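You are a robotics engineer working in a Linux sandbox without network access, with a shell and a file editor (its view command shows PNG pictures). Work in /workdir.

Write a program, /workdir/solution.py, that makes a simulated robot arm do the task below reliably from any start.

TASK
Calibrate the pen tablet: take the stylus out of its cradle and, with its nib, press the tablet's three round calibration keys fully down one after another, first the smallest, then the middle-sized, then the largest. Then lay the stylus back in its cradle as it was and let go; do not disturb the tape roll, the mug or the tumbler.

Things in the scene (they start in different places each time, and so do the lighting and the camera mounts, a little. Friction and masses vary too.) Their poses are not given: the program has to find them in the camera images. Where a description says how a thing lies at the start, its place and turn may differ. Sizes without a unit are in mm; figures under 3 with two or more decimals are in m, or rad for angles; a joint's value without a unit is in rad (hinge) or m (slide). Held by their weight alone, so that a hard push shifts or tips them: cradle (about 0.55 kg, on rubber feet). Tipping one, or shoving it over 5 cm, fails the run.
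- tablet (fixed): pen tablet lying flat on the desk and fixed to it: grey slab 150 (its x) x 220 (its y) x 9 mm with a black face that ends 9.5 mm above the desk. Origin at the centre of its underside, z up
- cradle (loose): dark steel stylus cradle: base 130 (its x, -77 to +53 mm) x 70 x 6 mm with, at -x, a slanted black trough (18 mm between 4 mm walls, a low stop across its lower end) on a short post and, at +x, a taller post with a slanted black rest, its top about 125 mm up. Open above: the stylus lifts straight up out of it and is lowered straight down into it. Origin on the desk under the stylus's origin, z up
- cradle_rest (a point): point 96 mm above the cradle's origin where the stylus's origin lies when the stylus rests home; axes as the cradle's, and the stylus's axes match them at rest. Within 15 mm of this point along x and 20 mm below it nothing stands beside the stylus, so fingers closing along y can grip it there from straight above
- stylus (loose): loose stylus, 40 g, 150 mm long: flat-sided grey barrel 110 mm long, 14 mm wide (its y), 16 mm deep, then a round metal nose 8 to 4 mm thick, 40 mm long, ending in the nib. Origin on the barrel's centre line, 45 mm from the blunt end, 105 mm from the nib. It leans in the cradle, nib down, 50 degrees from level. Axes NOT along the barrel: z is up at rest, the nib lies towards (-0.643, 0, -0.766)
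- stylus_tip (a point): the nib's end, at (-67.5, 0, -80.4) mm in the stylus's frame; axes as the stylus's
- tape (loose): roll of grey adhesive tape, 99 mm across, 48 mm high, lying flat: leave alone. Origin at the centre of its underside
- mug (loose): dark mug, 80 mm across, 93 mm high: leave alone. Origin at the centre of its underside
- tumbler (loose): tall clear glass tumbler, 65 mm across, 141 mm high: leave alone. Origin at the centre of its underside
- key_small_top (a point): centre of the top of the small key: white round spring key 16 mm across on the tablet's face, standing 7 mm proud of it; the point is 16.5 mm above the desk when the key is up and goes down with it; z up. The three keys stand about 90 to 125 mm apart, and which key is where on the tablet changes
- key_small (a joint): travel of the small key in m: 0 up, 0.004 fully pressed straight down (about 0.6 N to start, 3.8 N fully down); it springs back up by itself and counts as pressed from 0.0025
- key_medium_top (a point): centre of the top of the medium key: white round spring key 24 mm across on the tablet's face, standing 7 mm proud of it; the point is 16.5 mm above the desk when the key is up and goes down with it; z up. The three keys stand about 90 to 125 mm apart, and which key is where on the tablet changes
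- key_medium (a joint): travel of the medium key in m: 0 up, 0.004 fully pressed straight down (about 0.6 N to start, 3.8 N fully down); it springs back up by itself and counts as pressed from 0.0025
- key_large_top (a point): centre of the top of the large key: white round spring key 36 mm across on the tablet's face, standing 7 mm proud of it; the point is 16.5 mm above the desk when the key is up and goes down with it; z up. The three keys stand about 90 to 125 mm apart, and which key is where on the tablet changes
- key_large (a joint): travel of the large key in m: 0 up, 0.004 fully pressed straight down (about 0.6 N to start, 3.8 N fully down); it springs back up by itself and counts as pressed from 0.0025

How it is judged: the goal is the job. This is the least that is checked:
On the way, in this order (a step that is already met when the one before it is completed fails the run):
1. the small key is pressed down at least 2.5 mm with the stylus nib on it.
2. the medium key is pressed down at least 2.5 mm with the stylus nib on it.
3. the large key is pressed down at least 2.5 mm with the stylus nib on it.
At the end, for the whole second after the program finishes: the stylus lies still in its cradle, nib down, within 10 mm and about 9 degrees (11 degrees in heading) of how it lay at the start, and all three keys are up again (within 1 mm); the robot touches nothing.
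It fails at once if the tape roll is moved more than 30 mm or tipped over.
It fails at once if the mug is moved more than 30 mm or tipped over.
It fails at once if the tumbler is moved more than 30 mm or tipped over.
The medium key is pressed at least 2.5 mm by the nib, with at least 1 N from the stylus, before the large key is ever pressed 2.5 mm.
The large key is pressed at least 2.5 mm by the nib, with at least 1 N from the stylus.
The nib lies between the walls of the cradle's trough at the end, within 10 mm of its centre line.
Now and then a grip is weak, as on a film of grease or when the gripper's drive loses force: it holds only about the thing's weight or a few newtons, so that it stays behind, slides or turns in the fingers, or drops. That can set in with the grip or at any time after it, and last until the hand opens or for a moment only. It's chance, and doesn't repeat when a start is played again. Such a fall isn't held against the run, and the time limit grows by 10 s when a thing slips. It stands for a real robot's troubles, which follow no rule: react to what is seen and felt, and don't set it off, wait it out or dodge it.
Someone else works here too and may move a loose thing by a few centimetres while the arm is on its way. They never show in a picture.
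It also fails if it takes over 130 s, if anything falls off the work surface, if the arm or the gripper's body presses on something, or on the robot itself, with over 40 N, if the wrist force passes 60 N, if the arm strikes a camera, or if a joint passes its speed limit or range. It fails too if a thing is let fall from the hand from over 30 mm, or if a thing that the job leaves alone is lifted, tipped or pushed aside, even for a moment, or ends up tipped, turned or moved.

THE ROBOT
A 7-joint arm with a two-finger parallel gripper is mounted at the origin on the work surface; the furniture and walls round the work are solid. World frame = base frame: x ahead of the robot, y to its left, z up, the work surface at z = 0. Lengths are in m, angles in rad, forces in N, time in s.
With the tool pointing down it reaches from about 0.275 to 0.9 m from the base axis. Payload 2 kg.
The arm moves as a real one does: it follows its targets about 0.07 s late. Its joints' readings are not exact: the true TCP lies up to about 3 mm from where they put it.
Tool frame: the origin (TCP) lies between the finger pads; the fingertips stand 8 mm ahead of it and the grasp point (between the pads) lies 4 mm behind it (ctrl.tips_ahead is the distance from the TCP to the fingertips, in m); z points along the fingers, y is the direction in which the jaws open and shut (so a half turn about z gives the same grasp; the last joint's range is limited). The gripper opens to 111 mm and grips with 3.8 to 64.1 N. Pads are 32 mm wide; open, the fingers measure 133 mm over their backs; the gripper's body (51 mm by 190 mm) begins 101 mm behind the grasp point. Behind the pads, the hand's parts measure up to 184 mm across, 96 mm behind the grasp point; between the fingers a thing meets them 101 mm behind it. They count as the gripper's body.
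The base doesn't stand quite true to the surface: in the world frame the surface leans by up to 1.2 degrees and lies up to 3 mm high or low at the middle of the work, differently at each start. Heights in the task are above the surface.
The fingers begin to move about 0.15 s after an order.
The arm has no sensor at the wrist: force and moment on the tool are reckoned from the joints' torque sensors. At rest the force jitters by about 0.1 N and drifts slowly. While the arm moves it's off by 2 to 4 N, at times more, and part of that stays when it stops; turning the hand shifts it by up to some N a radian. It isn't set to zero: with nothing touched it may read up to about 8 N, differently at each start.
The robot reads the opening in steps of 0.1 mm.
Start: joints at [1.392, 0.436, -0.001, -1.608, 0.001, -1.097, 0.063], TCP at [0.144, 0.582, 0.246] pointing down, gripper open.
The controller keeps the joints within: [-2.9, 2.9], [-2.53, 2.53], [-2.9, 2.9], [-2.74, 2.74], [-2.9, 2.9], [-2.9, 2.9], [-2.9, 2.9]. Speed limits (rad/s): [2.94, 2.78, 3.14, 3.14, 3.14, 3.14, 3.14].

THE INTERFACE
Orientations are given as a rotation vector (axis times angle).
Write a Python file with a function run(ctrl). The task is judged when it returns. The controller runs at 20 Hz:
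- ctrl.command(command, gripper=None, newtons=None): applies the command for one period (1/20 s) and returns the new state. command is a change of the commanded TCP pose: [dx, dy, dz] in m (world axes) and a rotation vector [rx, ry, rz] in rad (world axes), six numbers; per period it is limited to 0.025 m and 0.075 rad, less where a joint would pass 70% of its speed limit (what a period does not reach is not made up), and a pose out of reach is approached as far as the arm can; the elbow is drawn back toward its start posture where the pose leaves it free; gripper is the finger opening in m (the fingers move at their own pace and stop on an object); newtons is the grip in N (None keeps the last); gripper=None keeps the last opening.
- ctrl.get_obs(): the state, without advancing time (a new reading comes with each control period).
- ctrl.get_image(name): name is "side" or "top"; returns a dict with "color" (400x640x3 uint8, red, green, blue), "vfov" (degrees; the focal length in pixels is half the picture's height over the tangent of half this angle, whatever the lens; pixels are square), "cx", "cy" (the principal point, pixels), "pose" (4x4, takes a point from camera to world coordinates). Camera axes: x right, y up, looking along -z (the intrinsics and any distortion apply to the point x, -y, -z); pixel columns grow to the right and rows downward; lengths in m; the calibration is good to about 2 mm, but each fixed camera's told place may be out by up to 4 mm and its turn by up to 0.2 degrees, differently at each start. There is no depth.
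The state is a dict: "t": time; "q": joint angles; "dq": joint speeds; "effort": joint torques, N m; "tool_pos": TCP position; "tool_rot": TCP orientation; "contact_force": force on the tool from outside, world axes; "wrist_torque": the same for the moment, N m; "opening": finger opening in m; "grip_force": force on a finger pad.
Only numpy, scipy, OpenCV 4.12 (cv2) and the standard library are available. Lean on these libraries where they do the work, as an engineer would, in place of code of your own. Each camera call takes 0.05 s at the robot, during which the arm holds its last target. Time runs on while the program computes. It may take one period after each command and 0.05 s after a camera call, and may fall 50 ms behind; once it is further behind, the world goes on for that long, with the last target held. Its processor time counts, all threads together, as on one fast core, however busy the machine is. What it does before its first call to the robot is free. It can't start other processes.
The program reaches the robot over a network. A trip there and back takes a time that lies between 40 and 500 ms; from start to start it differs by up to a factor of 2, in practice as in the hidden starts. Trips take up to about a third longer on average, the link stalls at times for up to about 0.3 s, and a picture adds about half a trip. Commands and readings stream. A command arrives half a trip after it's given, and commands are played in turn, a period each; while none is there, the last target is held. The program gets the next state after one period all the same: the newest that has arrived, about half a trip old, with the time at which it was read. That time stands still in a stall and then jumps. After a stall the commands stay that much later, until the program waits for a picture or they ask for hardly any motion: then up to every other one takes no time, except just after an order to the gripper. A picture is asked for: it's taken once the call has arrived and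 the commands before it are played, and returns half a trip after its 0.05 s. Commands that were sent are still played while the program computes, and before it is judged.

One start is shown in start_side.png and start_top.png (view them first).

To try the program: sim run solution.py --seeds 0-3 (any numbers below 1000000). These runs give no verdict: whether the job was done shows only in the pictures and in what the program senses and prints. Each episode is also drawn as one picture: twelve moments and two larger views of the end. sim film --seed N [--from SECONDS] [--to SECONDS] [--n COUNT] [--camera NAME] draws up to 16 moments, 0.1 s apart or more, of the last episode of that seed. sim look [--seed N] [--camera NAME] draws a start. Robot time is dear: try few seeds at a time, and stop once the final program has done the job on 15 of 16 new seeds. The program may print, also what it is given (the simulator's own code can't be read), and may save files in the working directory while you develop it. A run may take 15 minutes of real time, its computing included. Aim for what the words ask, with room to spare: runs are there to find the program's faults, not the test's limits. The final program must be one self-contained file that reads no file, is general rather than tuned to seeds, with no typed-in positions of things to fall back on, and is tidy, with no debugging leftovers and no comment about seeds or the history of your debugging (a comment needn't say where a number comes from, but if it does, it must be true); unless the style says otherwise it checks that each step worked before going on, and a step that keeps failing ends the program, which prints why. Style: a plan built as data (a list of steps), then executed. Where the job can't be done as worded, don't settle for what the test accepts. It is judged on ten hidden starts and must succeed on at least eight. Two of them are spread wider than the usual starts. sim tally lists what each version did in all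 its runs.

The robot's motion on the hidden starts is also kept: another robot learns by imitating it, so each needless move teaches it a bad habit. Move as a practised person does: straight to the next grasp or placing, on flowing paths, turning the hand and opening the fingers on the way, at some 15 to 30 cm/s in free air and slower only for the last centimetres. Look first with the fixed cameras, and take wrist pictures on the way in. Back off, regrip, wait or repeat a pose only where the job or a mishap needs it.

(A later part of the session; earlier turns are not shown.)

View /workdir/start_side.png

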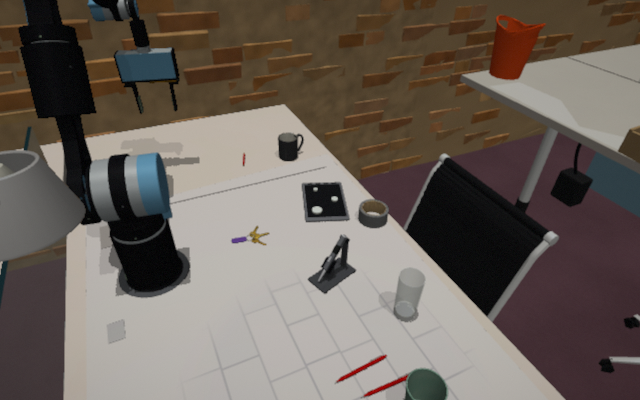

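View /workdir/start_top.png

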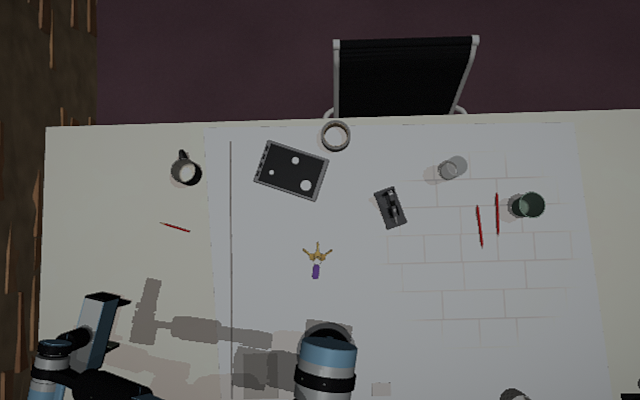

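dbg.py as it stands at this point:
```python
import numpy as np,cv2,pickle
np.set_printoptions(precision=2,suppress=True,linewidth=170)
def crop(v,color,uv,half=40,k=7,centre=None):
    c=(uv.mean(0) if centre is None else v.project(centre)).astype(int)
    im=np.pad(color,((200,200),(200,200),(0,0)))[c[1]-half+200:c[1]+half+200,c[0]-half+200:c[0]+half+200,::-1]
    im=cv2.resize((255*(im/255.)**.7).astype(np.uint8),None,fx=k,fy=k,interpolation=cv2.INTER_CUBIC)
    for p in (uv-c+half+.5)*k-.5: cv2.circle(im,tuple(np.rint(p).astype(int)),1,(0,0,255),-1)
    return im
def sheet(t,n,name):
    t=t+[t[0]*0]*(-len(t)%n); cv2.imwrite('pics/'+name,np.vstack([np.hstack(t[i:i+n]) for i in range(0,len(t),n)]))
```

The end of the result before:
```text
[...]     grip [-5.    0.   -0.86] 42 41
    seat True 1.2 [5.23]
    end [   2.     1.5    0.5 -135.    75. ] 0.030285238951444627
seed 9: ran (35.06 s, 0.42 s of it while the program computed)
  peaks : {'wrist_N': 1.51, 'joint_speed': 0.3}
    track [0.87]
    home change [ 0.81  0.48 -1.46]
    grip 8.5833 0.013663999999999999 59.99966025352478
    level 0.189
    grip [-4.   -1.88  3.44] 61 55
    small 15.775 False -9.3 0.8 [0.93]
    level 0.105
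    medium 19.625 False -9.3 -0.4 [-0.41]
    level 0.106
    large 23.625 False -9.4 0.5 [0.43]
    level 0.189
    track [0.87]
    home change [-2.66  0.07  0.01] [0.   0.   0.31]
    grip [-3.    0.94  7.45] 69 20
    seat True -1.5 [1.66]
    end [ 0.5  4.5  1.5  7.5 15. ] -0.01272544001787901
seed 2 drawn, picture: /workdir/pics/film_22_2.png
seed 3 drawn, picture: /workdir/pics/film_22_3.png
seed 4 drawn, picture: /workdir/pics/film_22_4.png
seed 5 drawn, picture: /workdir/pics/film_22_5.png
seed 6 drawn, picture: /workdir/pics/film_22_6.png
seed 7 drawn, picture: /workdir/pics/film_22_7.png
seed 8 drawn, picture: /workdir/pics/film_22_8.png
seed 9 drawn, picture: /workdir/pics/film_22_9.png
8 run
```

```bash
cd /workdir; mkdir -p data/a; cp data/run*.pkl data/a/; cat > t9.py <<'E'
from lib import *
from dbg import *
t=[]
for s in range(2,10):
    R=pickle.load(open(f'data/a/run{s}.pkl','rb'));S=Scene();V=[View(*p) for p in R['pics']];[S.add_view(v) for v in V];S.survey(*V[:2]);S.calibrate(V[2:6]);S.track_cradle(V[2:4],FULL_CRADLE)
    for i in (5,7,8):
        v=V[i];T=v.tool@inv(GRASP) if i<8 else S.home()
        t.append(crop(v,R['pics'][i][1]['color'],v.project(outline(v,placed(T,STYLUS),v.robot(),2)[0]),half=30,k=5,centre=apply(T,NIB/3)))
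    print(s,'grip force',np.array([o['grip_force'] for p,o,k in R['log'][::15]]).astype(int))
    if s in(6,9):
        for p,o,k in R['log'][::3]:
            if 7<o['t']<(13.6 if s==6 else 16.2): print(round(o['t'],2),o['tool_pos']*1e3,o['contact_force'],o['wrist_torque'],round(o['opening'],4),round(o['grip_force'],1))
sheet(t,6,'o.png')
E
python3 t9.py
```

View /workdir/pics/o.png

View /workdir/pics/film_22_9.png

```text
track [0.9]
2 grip force [ 0  0  0  0  0  0  0 59 59 59 59 59 59 60 59 59 59 59 59 59 59 59 59 59 59 59 59 59  0]
track [0.77]
3 grip force [ 0  0  0  0  0  0  0  0 59 59 59 59 59 59 59 59 59 59 59 59 59 59 59 59 59 59 59  0  0]
track [0.92]
4 grip force [ 0  0  0  0  0  0 59 59 59 59 59 59 59 59 59 59 59 59 59 59 59 59 59 59 59 59 59 59  0  0]
track [0.87]
5 grip force [ 0  0  0  0  0  0  0  0 59 59 59 59 59 59 59 59 59 59 59 59 59 59 59 59 59 59 59 59  0]
track [0.9]
6 grip force [ 0  0  0  0  0  0 59 59 59 59 59 59 60 60 60 60 60 60 60 60 59 60 60 60 60  0]
7.03 [505.89 264.68  93.17] [ 0.94 -0.51  0.3 ] [-0.13 -0.1   0.18] 0.0447 0.0
7.18 [505.96 264.79  93.64] [ 0.8  -0.73  1.06] [-0.11 -0.04  0.21] 0.0138 60.1
7.33 [505.97 264.78  93.63] [ 0.33 -0.48  2.38] [-0.11  0.01  0.2 ] 0.0137 60.0
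7.48 [505.97 264.77  93.62] [ 0.17 -0.58  3.59] [-0.08  0.07  0.2 ] 0.0137 60.0
7.63 [505.97 264.75  93.61] [ 0.05 -0.36  4.66] [-0.06  0.12  0.22] 0.0137 60.0
7.78 [505.95 264.74  93.65] [ 0.93 -0.14  0.72] [-0.06 -0.1   0.2 ] 0.0137 60.0
7.93 [504.5  263.6   98.23] [ 0.85 -0.83 -0.85] [-0.16 -0.08  0.21] 0.0137 60.0
8.08 [505.1  263.91 117.42] [ 0.17 -0.88 -0.27] [-0.2   0.03  0.11] 0.0137 60.0
8.23 [506.56 264.99 141.31] [ 1.23 -1.17  0.29] [-0.18 -0.17  0.3 ] 0.0137 60.0
8.38 [507.56 263.1  154.03] [0.52 0.08 0.31] [ 0.01 -0.1   0.13] 0.0137 60.0
8.53 [511.13 253.02 154.3 ] [0.44 0.77 0.5 ] [-0.03  0.01  0.08] 0.0137 60.0
8.68 [517.87 231.54 152.44] [0.27 1.07 0.08] [0.07 0.   0.  ] 0.0137 60.0
8.83 [529.71 200.33 152.46] [0.07 0.12 0.51] [-0.12  0.07  0.08] 0.0137 60.0
8.98 [544.82 159.48 152.98] [0.79 1.55 0.21] [ 0.13 -0.06 -0.02] 0.0137 60.0
9.13 [563.29 111.15 153.85] [ 0.45 -0.74 -0.39] [-0.11 -0.09  0.18] 0.0137 60.0
9.28 [583.06  58.27 153.8 ] [ 1.49 -1.25 -0.  ] [-0.26 -0.18  0.37] 0.0137 60.0
9.43 [603.04   4.59 153.7 ] [ 1.41 -1.72 -0.  ] [-0.32 -0.15  0.37] 0.0137 60.0
9.58 [621.79 -46.03 153.5 ] [ 2.01 -0.39 -0.18] [-0.07 -0.26  0.23] 0.0137 60.0
9.73 [638.08 -90.13 153.17] [ 0.19 -0.78 -0.52] [-0.1  -0.07  0.07] 0.0137 60.0
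9.88 [ 650.96 -124.98  152.82] [ 0.46 -1.03 -0.13] [-0.17 -0.02  0.08] 0.0137 60.0
10.03 [ 659.62 -147.71  152.64] [ 1.02 -0.08 -0.28] [ 0.02 -0.14  0.  ] 0.0137 60.0
10.18 [ 665.89 -159.94  152.86] [ 0.52 -0.25  1.44] [-0.23  0.14  0.01] 0.0137 60.0
10.33 [ 668.68 -163.08  148.97] [ 0.43 -0.71  2.03] [-0.28  0.12  0.13] 0.0137 60.0
12.02 [ 668.39 -163.67  105.39] [-0.82 -0.97  0.65] [-0.28  0.24  0.04] 0.0137 60.0
12.17 [ 668.51 -163.68  105.45] [-0.72 -1.05  0.46] [-0.28  0.24  0.03] 0.0137 60.0
12.32 [ 668.55 -163.69  105.47] [-0.82 -1.15  0.38] [-0.29  0.23  0.03] 0.0137 60.0
12.47 [ 669.6  -164.39  105.3 ] [-0.57 -0.93  1.47] [-0.31  0.25  0.04] 0.0137 60.0
12.62 [ 669.47 -164.43  100.86] [ 0.67 -1.87  0.96] [-0.43  0.08  0.3 ] 0.0137 60.0
12.77 [ 668.91 -164.5    98.07] [ 0.83 -1.96  0.42] [-0.39 -0.04  0.35] 0.0137 60.0
12.92 [ 668.91 -164.5    95.99] [ 0.9  -1.34  1.31] [-0.3   0.01  0.26] 0.0137 60.0
13.07 [ 668.96 -164.51   93.93] [ 1.21 -1.47  2.2 ] [-0.21 -0.04  0.3 ] 0.0137 60.0
13.22 [ 669.07 -164.54   91.9 ] [ 2.08 -1.11  5.97] [-0.18  0.    0.29] 0.0137 60.0
13.36 [ 669.31 -164.63   91.38] [ 1.71 -1.1   9.04] [-0.1   0.28  0.31] 0.0137 60.0
13.52 [ 669.39 -164.65   91.16] [ 2.12 -1.07 10.43] [-0.05  0.26  0.3 ] 0.0137 60.0
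track [0.91]
7 grip force [ 0  0  0  0  0  0  0  0 59 59 59 59 59 59 59 59 59 59 59 59 59 59 59 59 59 59 59 59  0]
track [0.92]
8 grip force [ 0  0  0  0  0  0 59 59 59 59 59 59 59 59 59 59 59 59 59 59 59 59 59 59 59 59 59  0  0]
track [0.87]
9 grip force [ 0  0  0  0  0  0  0  0  0 17 17 17 17 17 17 17 17 17 17 17 17 17 17 17 17 17 17 17 17 17 17 17 17 17 17 17 17  0  0]
7.03 [ 611.92 -276.31  167.08] [-4.36 -3.41 -3.33] [-0.02 -0.43  0.48] 0.045 0.0
7.18 [ 611.99 -276.17  167.08] [-4.23 -3.47 -3.18] [-0.02 -0.42  0.48] 0.045 0.0
7.33 [ 611.8  -276.45  166.57] [-4.23 -3.45 -3.  ] [-0.03 -0.41  0.46] 0.045 0.0
7.48 [ 612.87 -275.88  161.66] [-4.35 -3.6  -2.25] [-0.   -0.41  0.49] 0.045 0.0
7.63 [ 612.77 -276.34  146.28] [-4.26 -3.49 -1.89] [ 0.03 -0.34  0.48] 0.045 0.0
7.78 [ 612.13 -275.84  123.51] [-4.15 -3.36 -1.97] [ 0.05 -0.3   0.47] 0.045 0.0
7.93 [ 611.94 -275.52  103.6 ] [-3.53 -3.42 -2.97] [ 0.03 -0.34  0.45] 0.045 0.0
8.08 [ 612.16 -275.49   92.32] [-3.89 -4.31 -3.26] [ 0.05 -0.37  0.54] 0.045 0.0
8.23 [ 612.57 -275.66   89.83] [-4.71 -3.76 -2.62] [ 0.02 -0.38  0.52] 0.045 0.0
8.38 [ 612.8  -275.7    90.19] [-4.87 -3.69 -2.52] [ 0.02 -0.4   0.53] 0.0447 0.0
8.53 [ 612.95 -275.72   90.77] [-4.85 -3.69 -2.9 ] [ 0.03 -0.46  0.54] 0.0137 60.1
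8.68 [ 612.94 -275.7    90.74] [-4.89 -3.79 -2.27] [ 0.02 -0.43  0.53] 0.0137 60.0
8.83 [ 612.95 -275.72   90.73] [-4.82 -3.69 -2.15] [ 0.02 -0.45  0.54] 0.0139 17.6
8.98 [ 612.91 -275.71   90.79] [-4.76 -3.76 -3.43] [ 0.01 -0.45  0.53] 0.0139 17.5
9.13 [ 611.56 -275.19   94.77] [-5.05 -4.12 -4.08] [ 0.03 -0.39  0.55] 0.0139 17.5
9.28 [ 611.66 -275.27  113.23] [-4.2  -3.65 -4.08] [ 0.   -0.41  0.48] 0.0139 17.5
9.43 [ 612.9  -275.76  142.49] [-3.81 -3.45 -3.58] [-0.02 -0.41  0.44] 0.0139 17.5
9.58 [ 613.44 -275.85  170.54] [-4.61 -4.06 -2.55] [ 0.01 -0.4   0.52] 0.0139 17.5
9.73 [ 613.78 -273.24  187.54] [-4.75 -4.46 -1.69] [-0.03 -0.35  0.53] 0.0139 17.5
9.88 [ 615.68 -261.26  190.98] [-3.57 -5.2  -1.65] [-0.01 -0.28  0.52] 0.0139 17.5
10.03 [ 619.   -236.01  188.93] [-4.35 -4.33 -4.12] [-0.09 -0.45  0.5 ] 0.0139 17.5
10.18 [ 625.33 -200.41  189.18] [-3.23 -4.   -2.22] [-0.   -0.27  0.44] 0.0139 17.5
10.33 [ 633.21 -155.39  189.6 ] [-3.61 -4.53 -3.51] [-0.04 -0.39  0.5 ] 0.0139 17.5
10.48 [ 642.31 -102.89  189.85] [-4.3  -3.74 -3.08] [-0.01 -0.37  0.49] 0.0139 17.5
10.63 [651.7  -46.56 190.43] [-4.44 -4.26 -3.44] [ 0.02 -0.42  0.56] 0.0139 17.5
10.78 [661.42   9.42 191.07] [-3.93 -4.25 -2.37] [ 0.11 -0.31  0.55] 0.0139 17.5
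10.93 [670.07  61.06 190.74] [-4.01 -3.27 -2.83] [ 0.06 -0.37  0.49] 0.0139 17.5
11.08 [677.41 104.77 190.41] [-4.58 -4.19 -2.72] [ 0.13 -0.39  0.63] 0.0139 17.5
11.23 [682.99 137.98 190.09] [-3.91 -3.35 -2.12] [ 0.16 -0.29  0.52] 0.0139 17.5
11.38 [687.26 158.12 189.87] [-4.06 -3.77 -2.27] [ 0.14 -0.32  0.55] 0.0139 17.5
11.53 [689.7  166.63 185.93] [-4.44 -3.85 -2.08] [ 0.06 -0.26  0.52] 0.0139 17.5
11.68 [691.52 168.76 169.7 ] [-4.27 -3.65 -2.07] [ 0.05 -0.37  0.5 ] 0.0139 17.5
11.83 [690.22 168.82 142.59] [-4.16 -3.19 -2.82] [-0.   -0.37  0.45] 0.0139 17.5
13.07 [690.49 169.12 105.48] [-3.92 -3.9  -2.17] [ 0.05 -0.3   0.51] 0.0139 17.5
13.22 [690.49 169.12 105.47] [-3.91 -3.95 -2.28] [ 0.06 -0.31  0.5 ] 0.0139 17.5
13.38 [690.51 169.12 105.48] [-3.99 -4.1  -2.24] [ 0.06 -0.29  0.51] 0.0139 17.5
13.53 [689.87 169.46 103.56] [-3.53 -3.93 -2.09] [ 0.06 -0.31  0.5 ] 0.0139 17.5
13.68 [688.04 169.27 100.2 ] [-3.77 -3.79 -2.94] [ 0.01 -0.35  0.47] 0.0139 17.5
13.82 [688.31 169.22  97.75] [-3.96 -4.11 -2.8 ] [ 0.05 -0.34  0.51] 0.0139 17.5
13.97 [688.04 169.46  95.28] [-3.67 -4.04 -2.89] [ 0.03 -0.35  0.51] 0.0139 17.5
14.12 [687.98 169.76  93.11] [-3.83 -4.05 -2.89] [ 0.04 -0.36  0.51] 0.0139 17.5
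14.28 [688.01 169.39  91.1 ] [-3.5  -3.78 -3.23] [ 0.01 -0.37  0.47] 0.0139 17.5
14.43 [688.17 169.24  90.45] [-3.28 -4.07 -3.1 ] [ 0.02 -0.37  0.48] 0.0139 17.5
14.57 [688.19 169.23  88.42] [-3.24 -3.8  -3.03] [ 0.03 -0.34  0.46] 0.0139 17.5
14.72 [687.97 169.2   86.25] [-3.36 -4.12 -2.59] [ 0.05 -0.31  0.49] 0.0139 17.5
14.88 [688.16 169.24  85.74] [-3.66 -3.9  -2.  ] [ 0.05 -0.31  0.49] 0.0139 17.5
15.03 [688.21 169.25  83.85] [-3.48 -4.03 -2.09] [ 0.06 -0.29  0.49] 0.0139 17.5
15.18 [687.96 169.2   81.53] [-3.01 -3.67 -2.14] [ 0.04 -0.27  0.45] 0.0139 17.5
15.32 [687.96 169.19  81.12] [-3.56 -3.69 -2.1 ] [ 0.04 -0.25  0.47] 0.0139 17.5
15.47 [688.07 169.21  81.04] [-3.43 -3.65 -2.06] [ 0.04 -0.24  0.46] 0.0139 17.5
15.62 [688.07 169.22  81.02] [-3.32 -3.72 -2.03] [ 0.04 -0.24  0.46] 0.0139 17.5
15.78 [688.06 169.21  80.99] [-3.42 -3.57 -1.95] [ 0.04 -0.25  0.46] 0.0139 17.5
15.93 [688.04 169.21  80.95] [-3.33 -3.54 -1.94] [ 0.03 -0.25  0.45] 0.0139 17.5
16.07 [688.08 169.22  80.92] [-3.41 -3.66 -1.74] [ 0.04 -0.23  0.46] 0.0139 17.5
```

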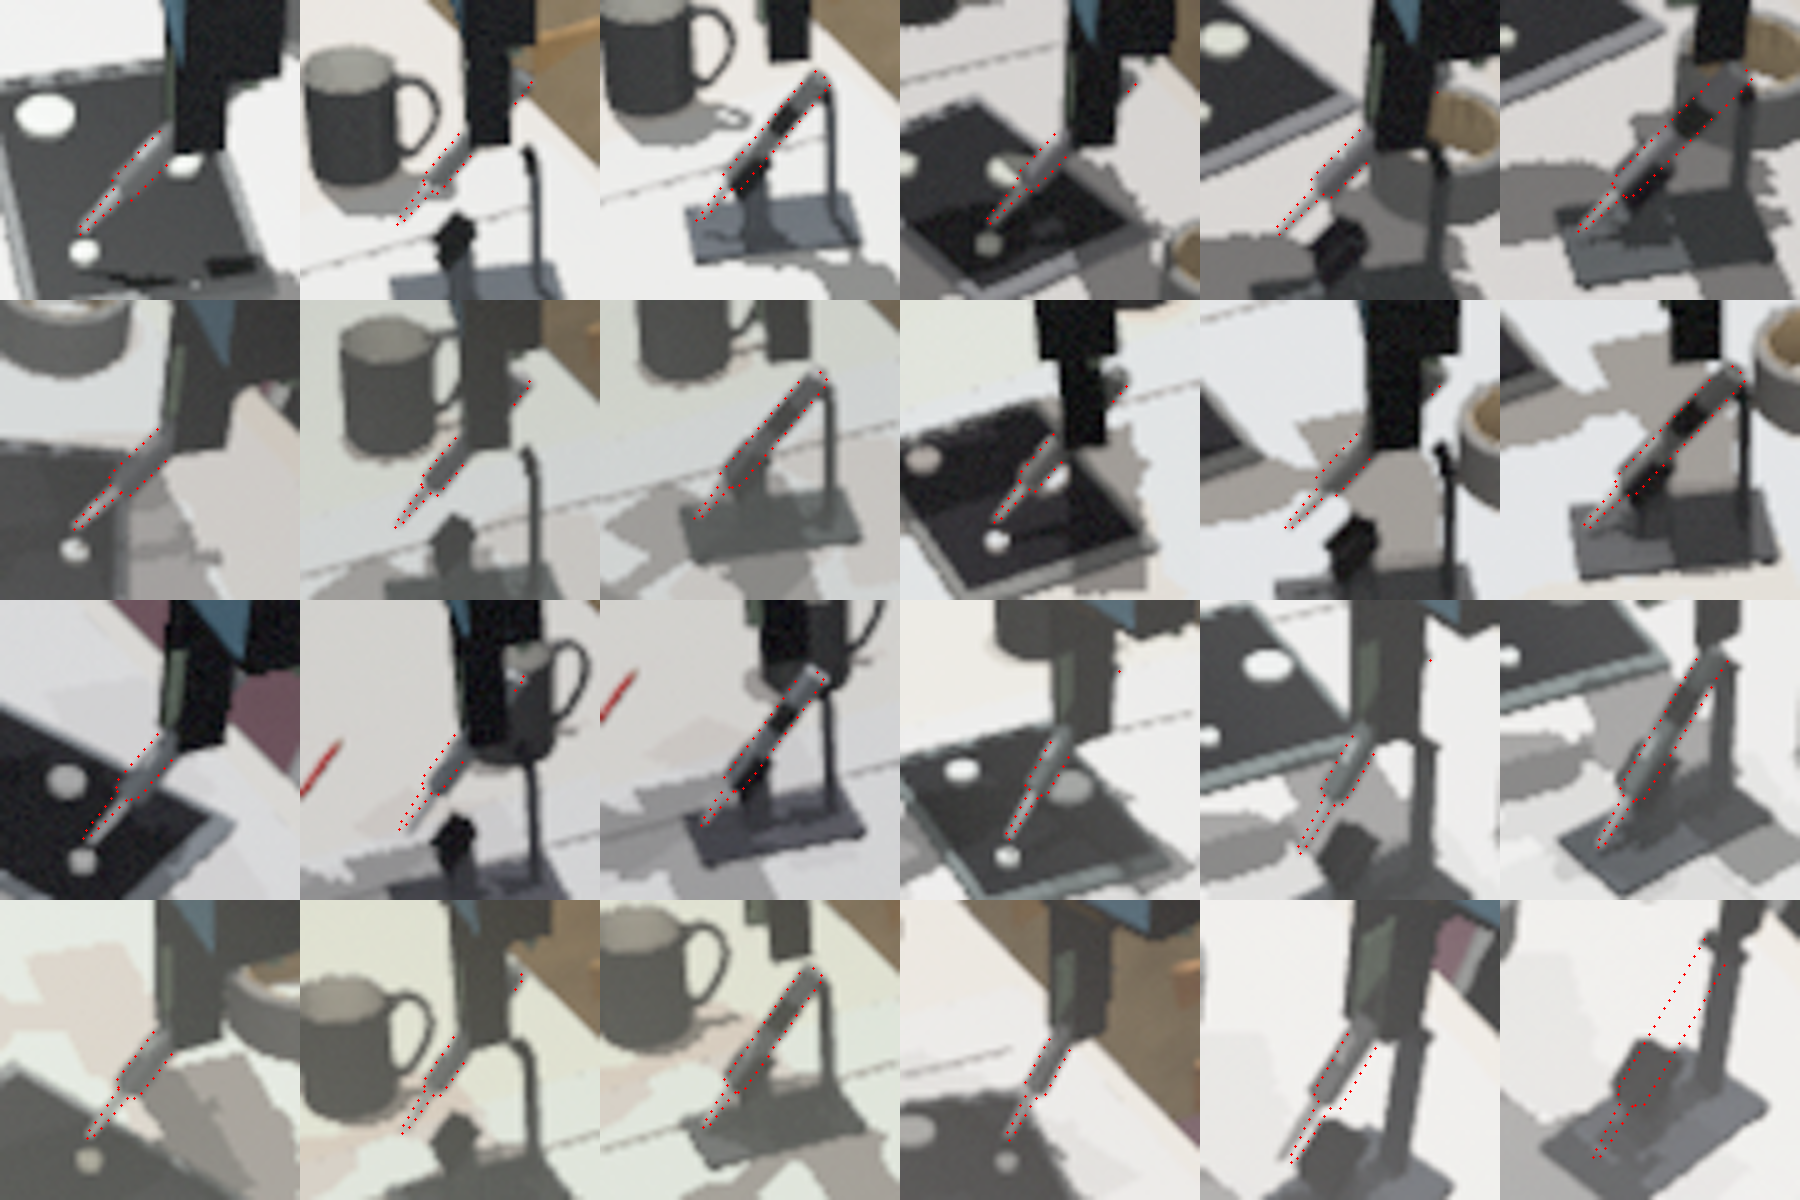

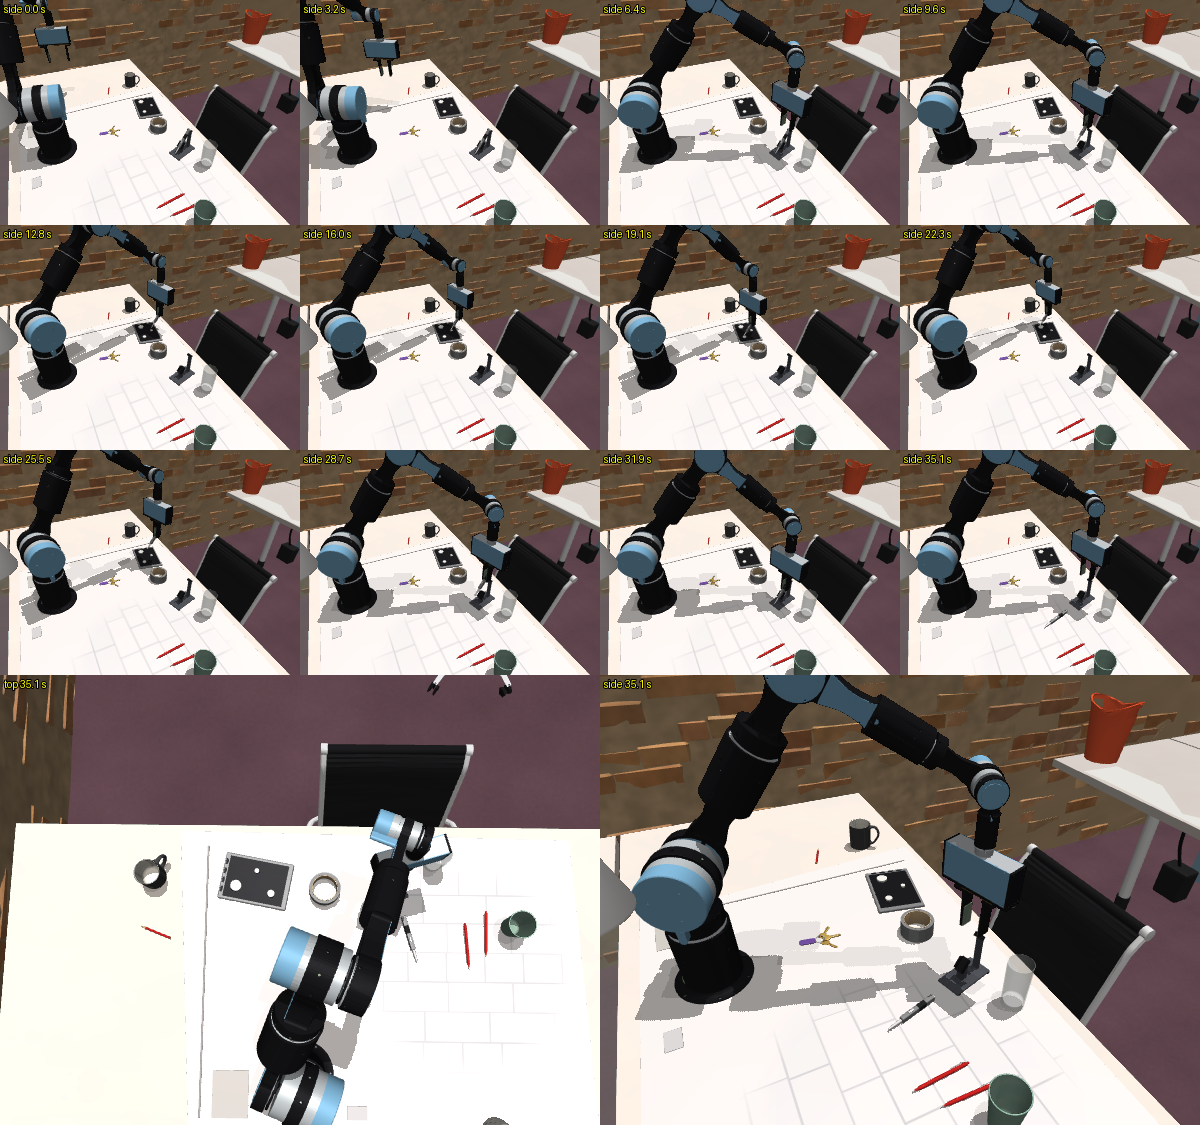

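```bash
cd /workdir; cat > t10.py <<'E'
from lib import *
import lib;lib.DEBUG=lambda *a:0
from dbg import *
C=[]
for s in range(1,10):
    R=pickle.load(open(f'data/a/run{s}.pkl','rb'));S=Scene();V=[View(*p) for p in R['pics']];[S.add_view(v) for v in V];S.survey(*V[:2]);S.calibrate(V[2:6])
    C+=[(s,V[5],V[1]),(s,V[-2],V[5])]
ST=np.r_[-103:-66:3.,-63:42:3]*MM;RAD=np.interp(ST/MM,(-105,-65.1,-65),(2.5,4,7.5))*MM
def rate(v,b,O,A,mode):
    I=np.log(v.grey+15);D=I-np.log(b.grey+15);clear=StylusFinder([v]).layers[0][2];clear=cv2.erode(clear,np.ones((3,3)))
    px=v.project(O[:,None]+ST[:,None]*A[:,None]).astype(np.float32);al=px[:,-1:]-px[:,:1];al/=norm(al,axis=-1,keepdims=True);ac=al[...,::-1]*np.float32([1,-1])
    half=np.float32(RAD*v.focal/((v.camera[:3,3]-O.mean(0))@v.camera[:3,2]))[:,None]
    def step(p,n,L,h=mode[1]):
        a,b,c,d=[sample(L,p+k*h*n) for k in(-1.5,-.5,.5,1.5)]
        t=n[...,::-1]*np.float32([1,-1]);e=(sample(L,p+t)-sample(L,p-t))*mode[3]
        return (c-b)**2/((b-a)**2+(c-b)**2+(d-c)**2+e**2+mode[2])
    def ev(p,n):
        if mode[0]=='I':return step(p,n,I)
        if mode[0]=='D':return step(p,n,D)
        d=(sample(D,p+.7*n)-sample(D,p-.7*n))**2
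        return step(p,n,I)*d/(d+.003)
    sc=((ev(px+ac*half,ac)+ev(px-ac*half,ac)-.5)*sample(clear,px)).sum(1)
    return sc
g=np.array(list(itertools.product((-1.5,0,1.5),np.arange(-24,13,1.5),np.arange(-20,21,1.))))
for mode in [('I',1,.003,0),('D',1,.003,0),('B',1,.003,0),('B',1,.003,1),('B',1,.001,1),('B',1.3,.003,1),('B',1,.01,1),'old','sum']:
    out=[]
    for s,v,b in C:
        E=v.tool@inv(GRASP);a=LEAN-np.radians(g[:,2]);O=apply(E,np.c_[g[:,0],0*a,g[:,1]]*MM);A=np.c_[np.cos(a),0*a,np.sin(a)]@E[:3,:3].T
        sc=StylusFinder([v],{'side':b}).rate(O,A)*300 if mode in('old','sum') else rate(v,b,O,A,mode)
        if mode=='sum':sc+=rate(v,b,O,A,('B',1,.003,1))
        w=np.exp((sc-sc.max())/(.05*sc.max()));out.append([*(w@g/w.sum())[1:],sc.max()])
    print(mode);print(np.round(out,1).T)
E
python3 t10.py
```

```text
('I', 1, 0.003, 0)
[[ -1.1   0.7   3.1  -4.3 -13.3  -0.6  -5.1  -1.7  -2.9  -3.7  -7.4  -5.2   0.8  -2.   -0.8   0.1  -2.3   0.2]
 [ -0.    1.3  -1.    2.5   3.9  -1.7   2.4   0.6   1.1   0.8  -1.4  -2.5  -0.5   2.5   0.7  -1.3   2.5   8. ]
 [ 15.2  15.5  14.   12.6  14.1  19.6  17.7  22.9  14.6  18.5  14.1  21.1  14.2   9.4  16.   15.8  21.3  26.1]]
('D', 1, 0.003, 0)
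[[ -3.9  -0.1   4.   -4.1 -10.6  -1.3  -6.1  -1.7  -5.6  -3.7  -7.8  -5.    7.1   3.   -0.7  -1.6  -2.6   0.3]
 [  2.1   1.   -1.4   0.5   2.8  -1.5   2.8   0.6   2.1   0.8  -1.   -2.7  -2.9  -3.7   0.5  -0.4   2.7   7.1]
 [ 17.1  15.3  15.3  14.6  13.6  16.9  15.1  22.8  15.7  18.4  13.4  20.8  14.8   9.8  16.2  18.   21.8  28.2]]
('B', 1, 0.003, 0)
[[ -2.    1.    3.3  -4.1 -12.9  -0.6  -4.8  -1.4  -3.   -3.5  -6.5  -5.    4.8   2.7  -0.7   0.3  -2.2   0.3]
 [  0.8   1.1  -1.1   1.8   3.7  -1.6   2.4   0.6   1.1   0.7  -1.7  -2.6  -2.1  -1.9   0.6  -1.5   2.4   7.9]
 [ 13.6  13.8  13.4   9.5  12.5  17.7  15.4  21.7  14.1  17.6  13.7  20.2  13.8   6.   14.7  13.4  20.   25.3]]
('B', 1, 0.003, 1)
[[ -1.3   0.7   4.1  -4.4 -14.4   0.1  -4.4  -1.7  -0.9  -3.5  -5.2  -5.    6.3   6.7   1.2   0.4  -1.6   1. ]
 [  0.7   1.2  -1.5   1.5   4.2  -1.8   2.2   0.6   0.2   0.7  -2.3  -2.9  -2.8  -5.9  -0.3  -1.7   2.3   7.6]
 [  8.2   9.1  11.9   5.5   8.1  12.8  12.2  17.5   9.5  13.4  10.7  15.4  12.5   2.6   8.6  10.5  15.7  21.7]]
('B', 1, 0.001, 1)
[[ -1.3   0.5   4.1  -4.4 -14.4   0.1  -4.5  -1.7  -0.9  -3.6  -5.2  -5.1   6.3   4.3   1.1   0.3  -1.6   1. ]
 [  0.6   1.3  -1.5   1.5   4.2  -1.8   2.3   0.6   0.2   0.7  -2.3  -2.9  -2.8  -3.8  -0.3  -1.6   2.3   7.7]
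 [  8.3   9.7  12.1   5.8   8.3  13.2  12.5  18.    9.6  13.9  10.8  15.8  12.7   3.4   9.1  11.3  16.   22.3]]
('B', 1.3, 0.003, 1)
[[ -1.5  -0.    3.6  -3.3 -13.5  -0.9  -4.8  -1.9  -1.1  -4.5  -5.6  -5.9   5.   -9.5   0.3   0.2  -2.3  -0. ]
 [  0.4   1.5  -1.2   1.    4.   -1.4   2.2   0.9   0.5   0.7  -2.   -2.4  -2.1   8.    0.2  -1.6   2.8   8.3]
 [ 12.1  10.8  16.1   8.7  10.9  15.5  16.6  20.7  13.6  15.8  16.3  18.3  14.7   5.1  12.3  13.4  18.6  24.1]]
('B', 1, 0.01, 1)
[[ -1.3   0.9   4.2  -4.3 -14.4   0.2  -4.2  -1.6  -0.9  -3.4  -5.3  -4.8   6.2   7.7   1.3   0.4  -1.6   1. ]
 [  0.7   1.1  -1.5   1.4   4.2  -1.8   2.2   0.6   0.2   0.7  -2.3  -3.   -2.8  -7.   -0.4  -1.7   2.3   7.6]
 [  7.6   8.1  11.1   4.7   7.6  11.3  11.3  16.    9.1  12.1  10.3  14.   11.8   0.6   7.2   8.3  14.7  19.9]]
old
[[ -3.8  -2.8   2.1  -4.5 -10.1  -2.4  -7.3  -1.9  -5.4  -5.2  -8.7  -6.4   2.9  -1.2  -4.3  -1.5  -4.2  -2.4]
 [  1.8   2.   -0.7   1.    2.7  -0.6   3.2   0.6   2.2   1.1  -0.5  -2.2  -1.4  -2.6   2.5  -0.4   3.5   8.5]
 [ 13.6  12.8  11.7  11.9   7.9   6.9  13.2  17.6  10.7  11.9  17.6  17.4  10.1   3.3  11.   12.2  18.2  20.3]]
sum
[[ -2.6  -1.1   3.6  -4.  -13.1  -0.3  -5.6  -1.7  -1.7  -4.1  -7.   -5.5   5.5   7.1  -1.2  -0.3  -2.6  -0.1]
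 [  1.3   1.7  -1.3   1.3   3.8  -1.6   2.7   0.6   0.6   0.8  -1.4  -2.7  -2.5  -6.5   1.   -1.2   2.7   7.9]
 [ 21.5  20.9  23.3  16.6  15.3  19.7  25.2  35.2  19.6  25.2  28.2  32.7  21.9   4.6  18.1  22.3  33.7  40.4]]
```

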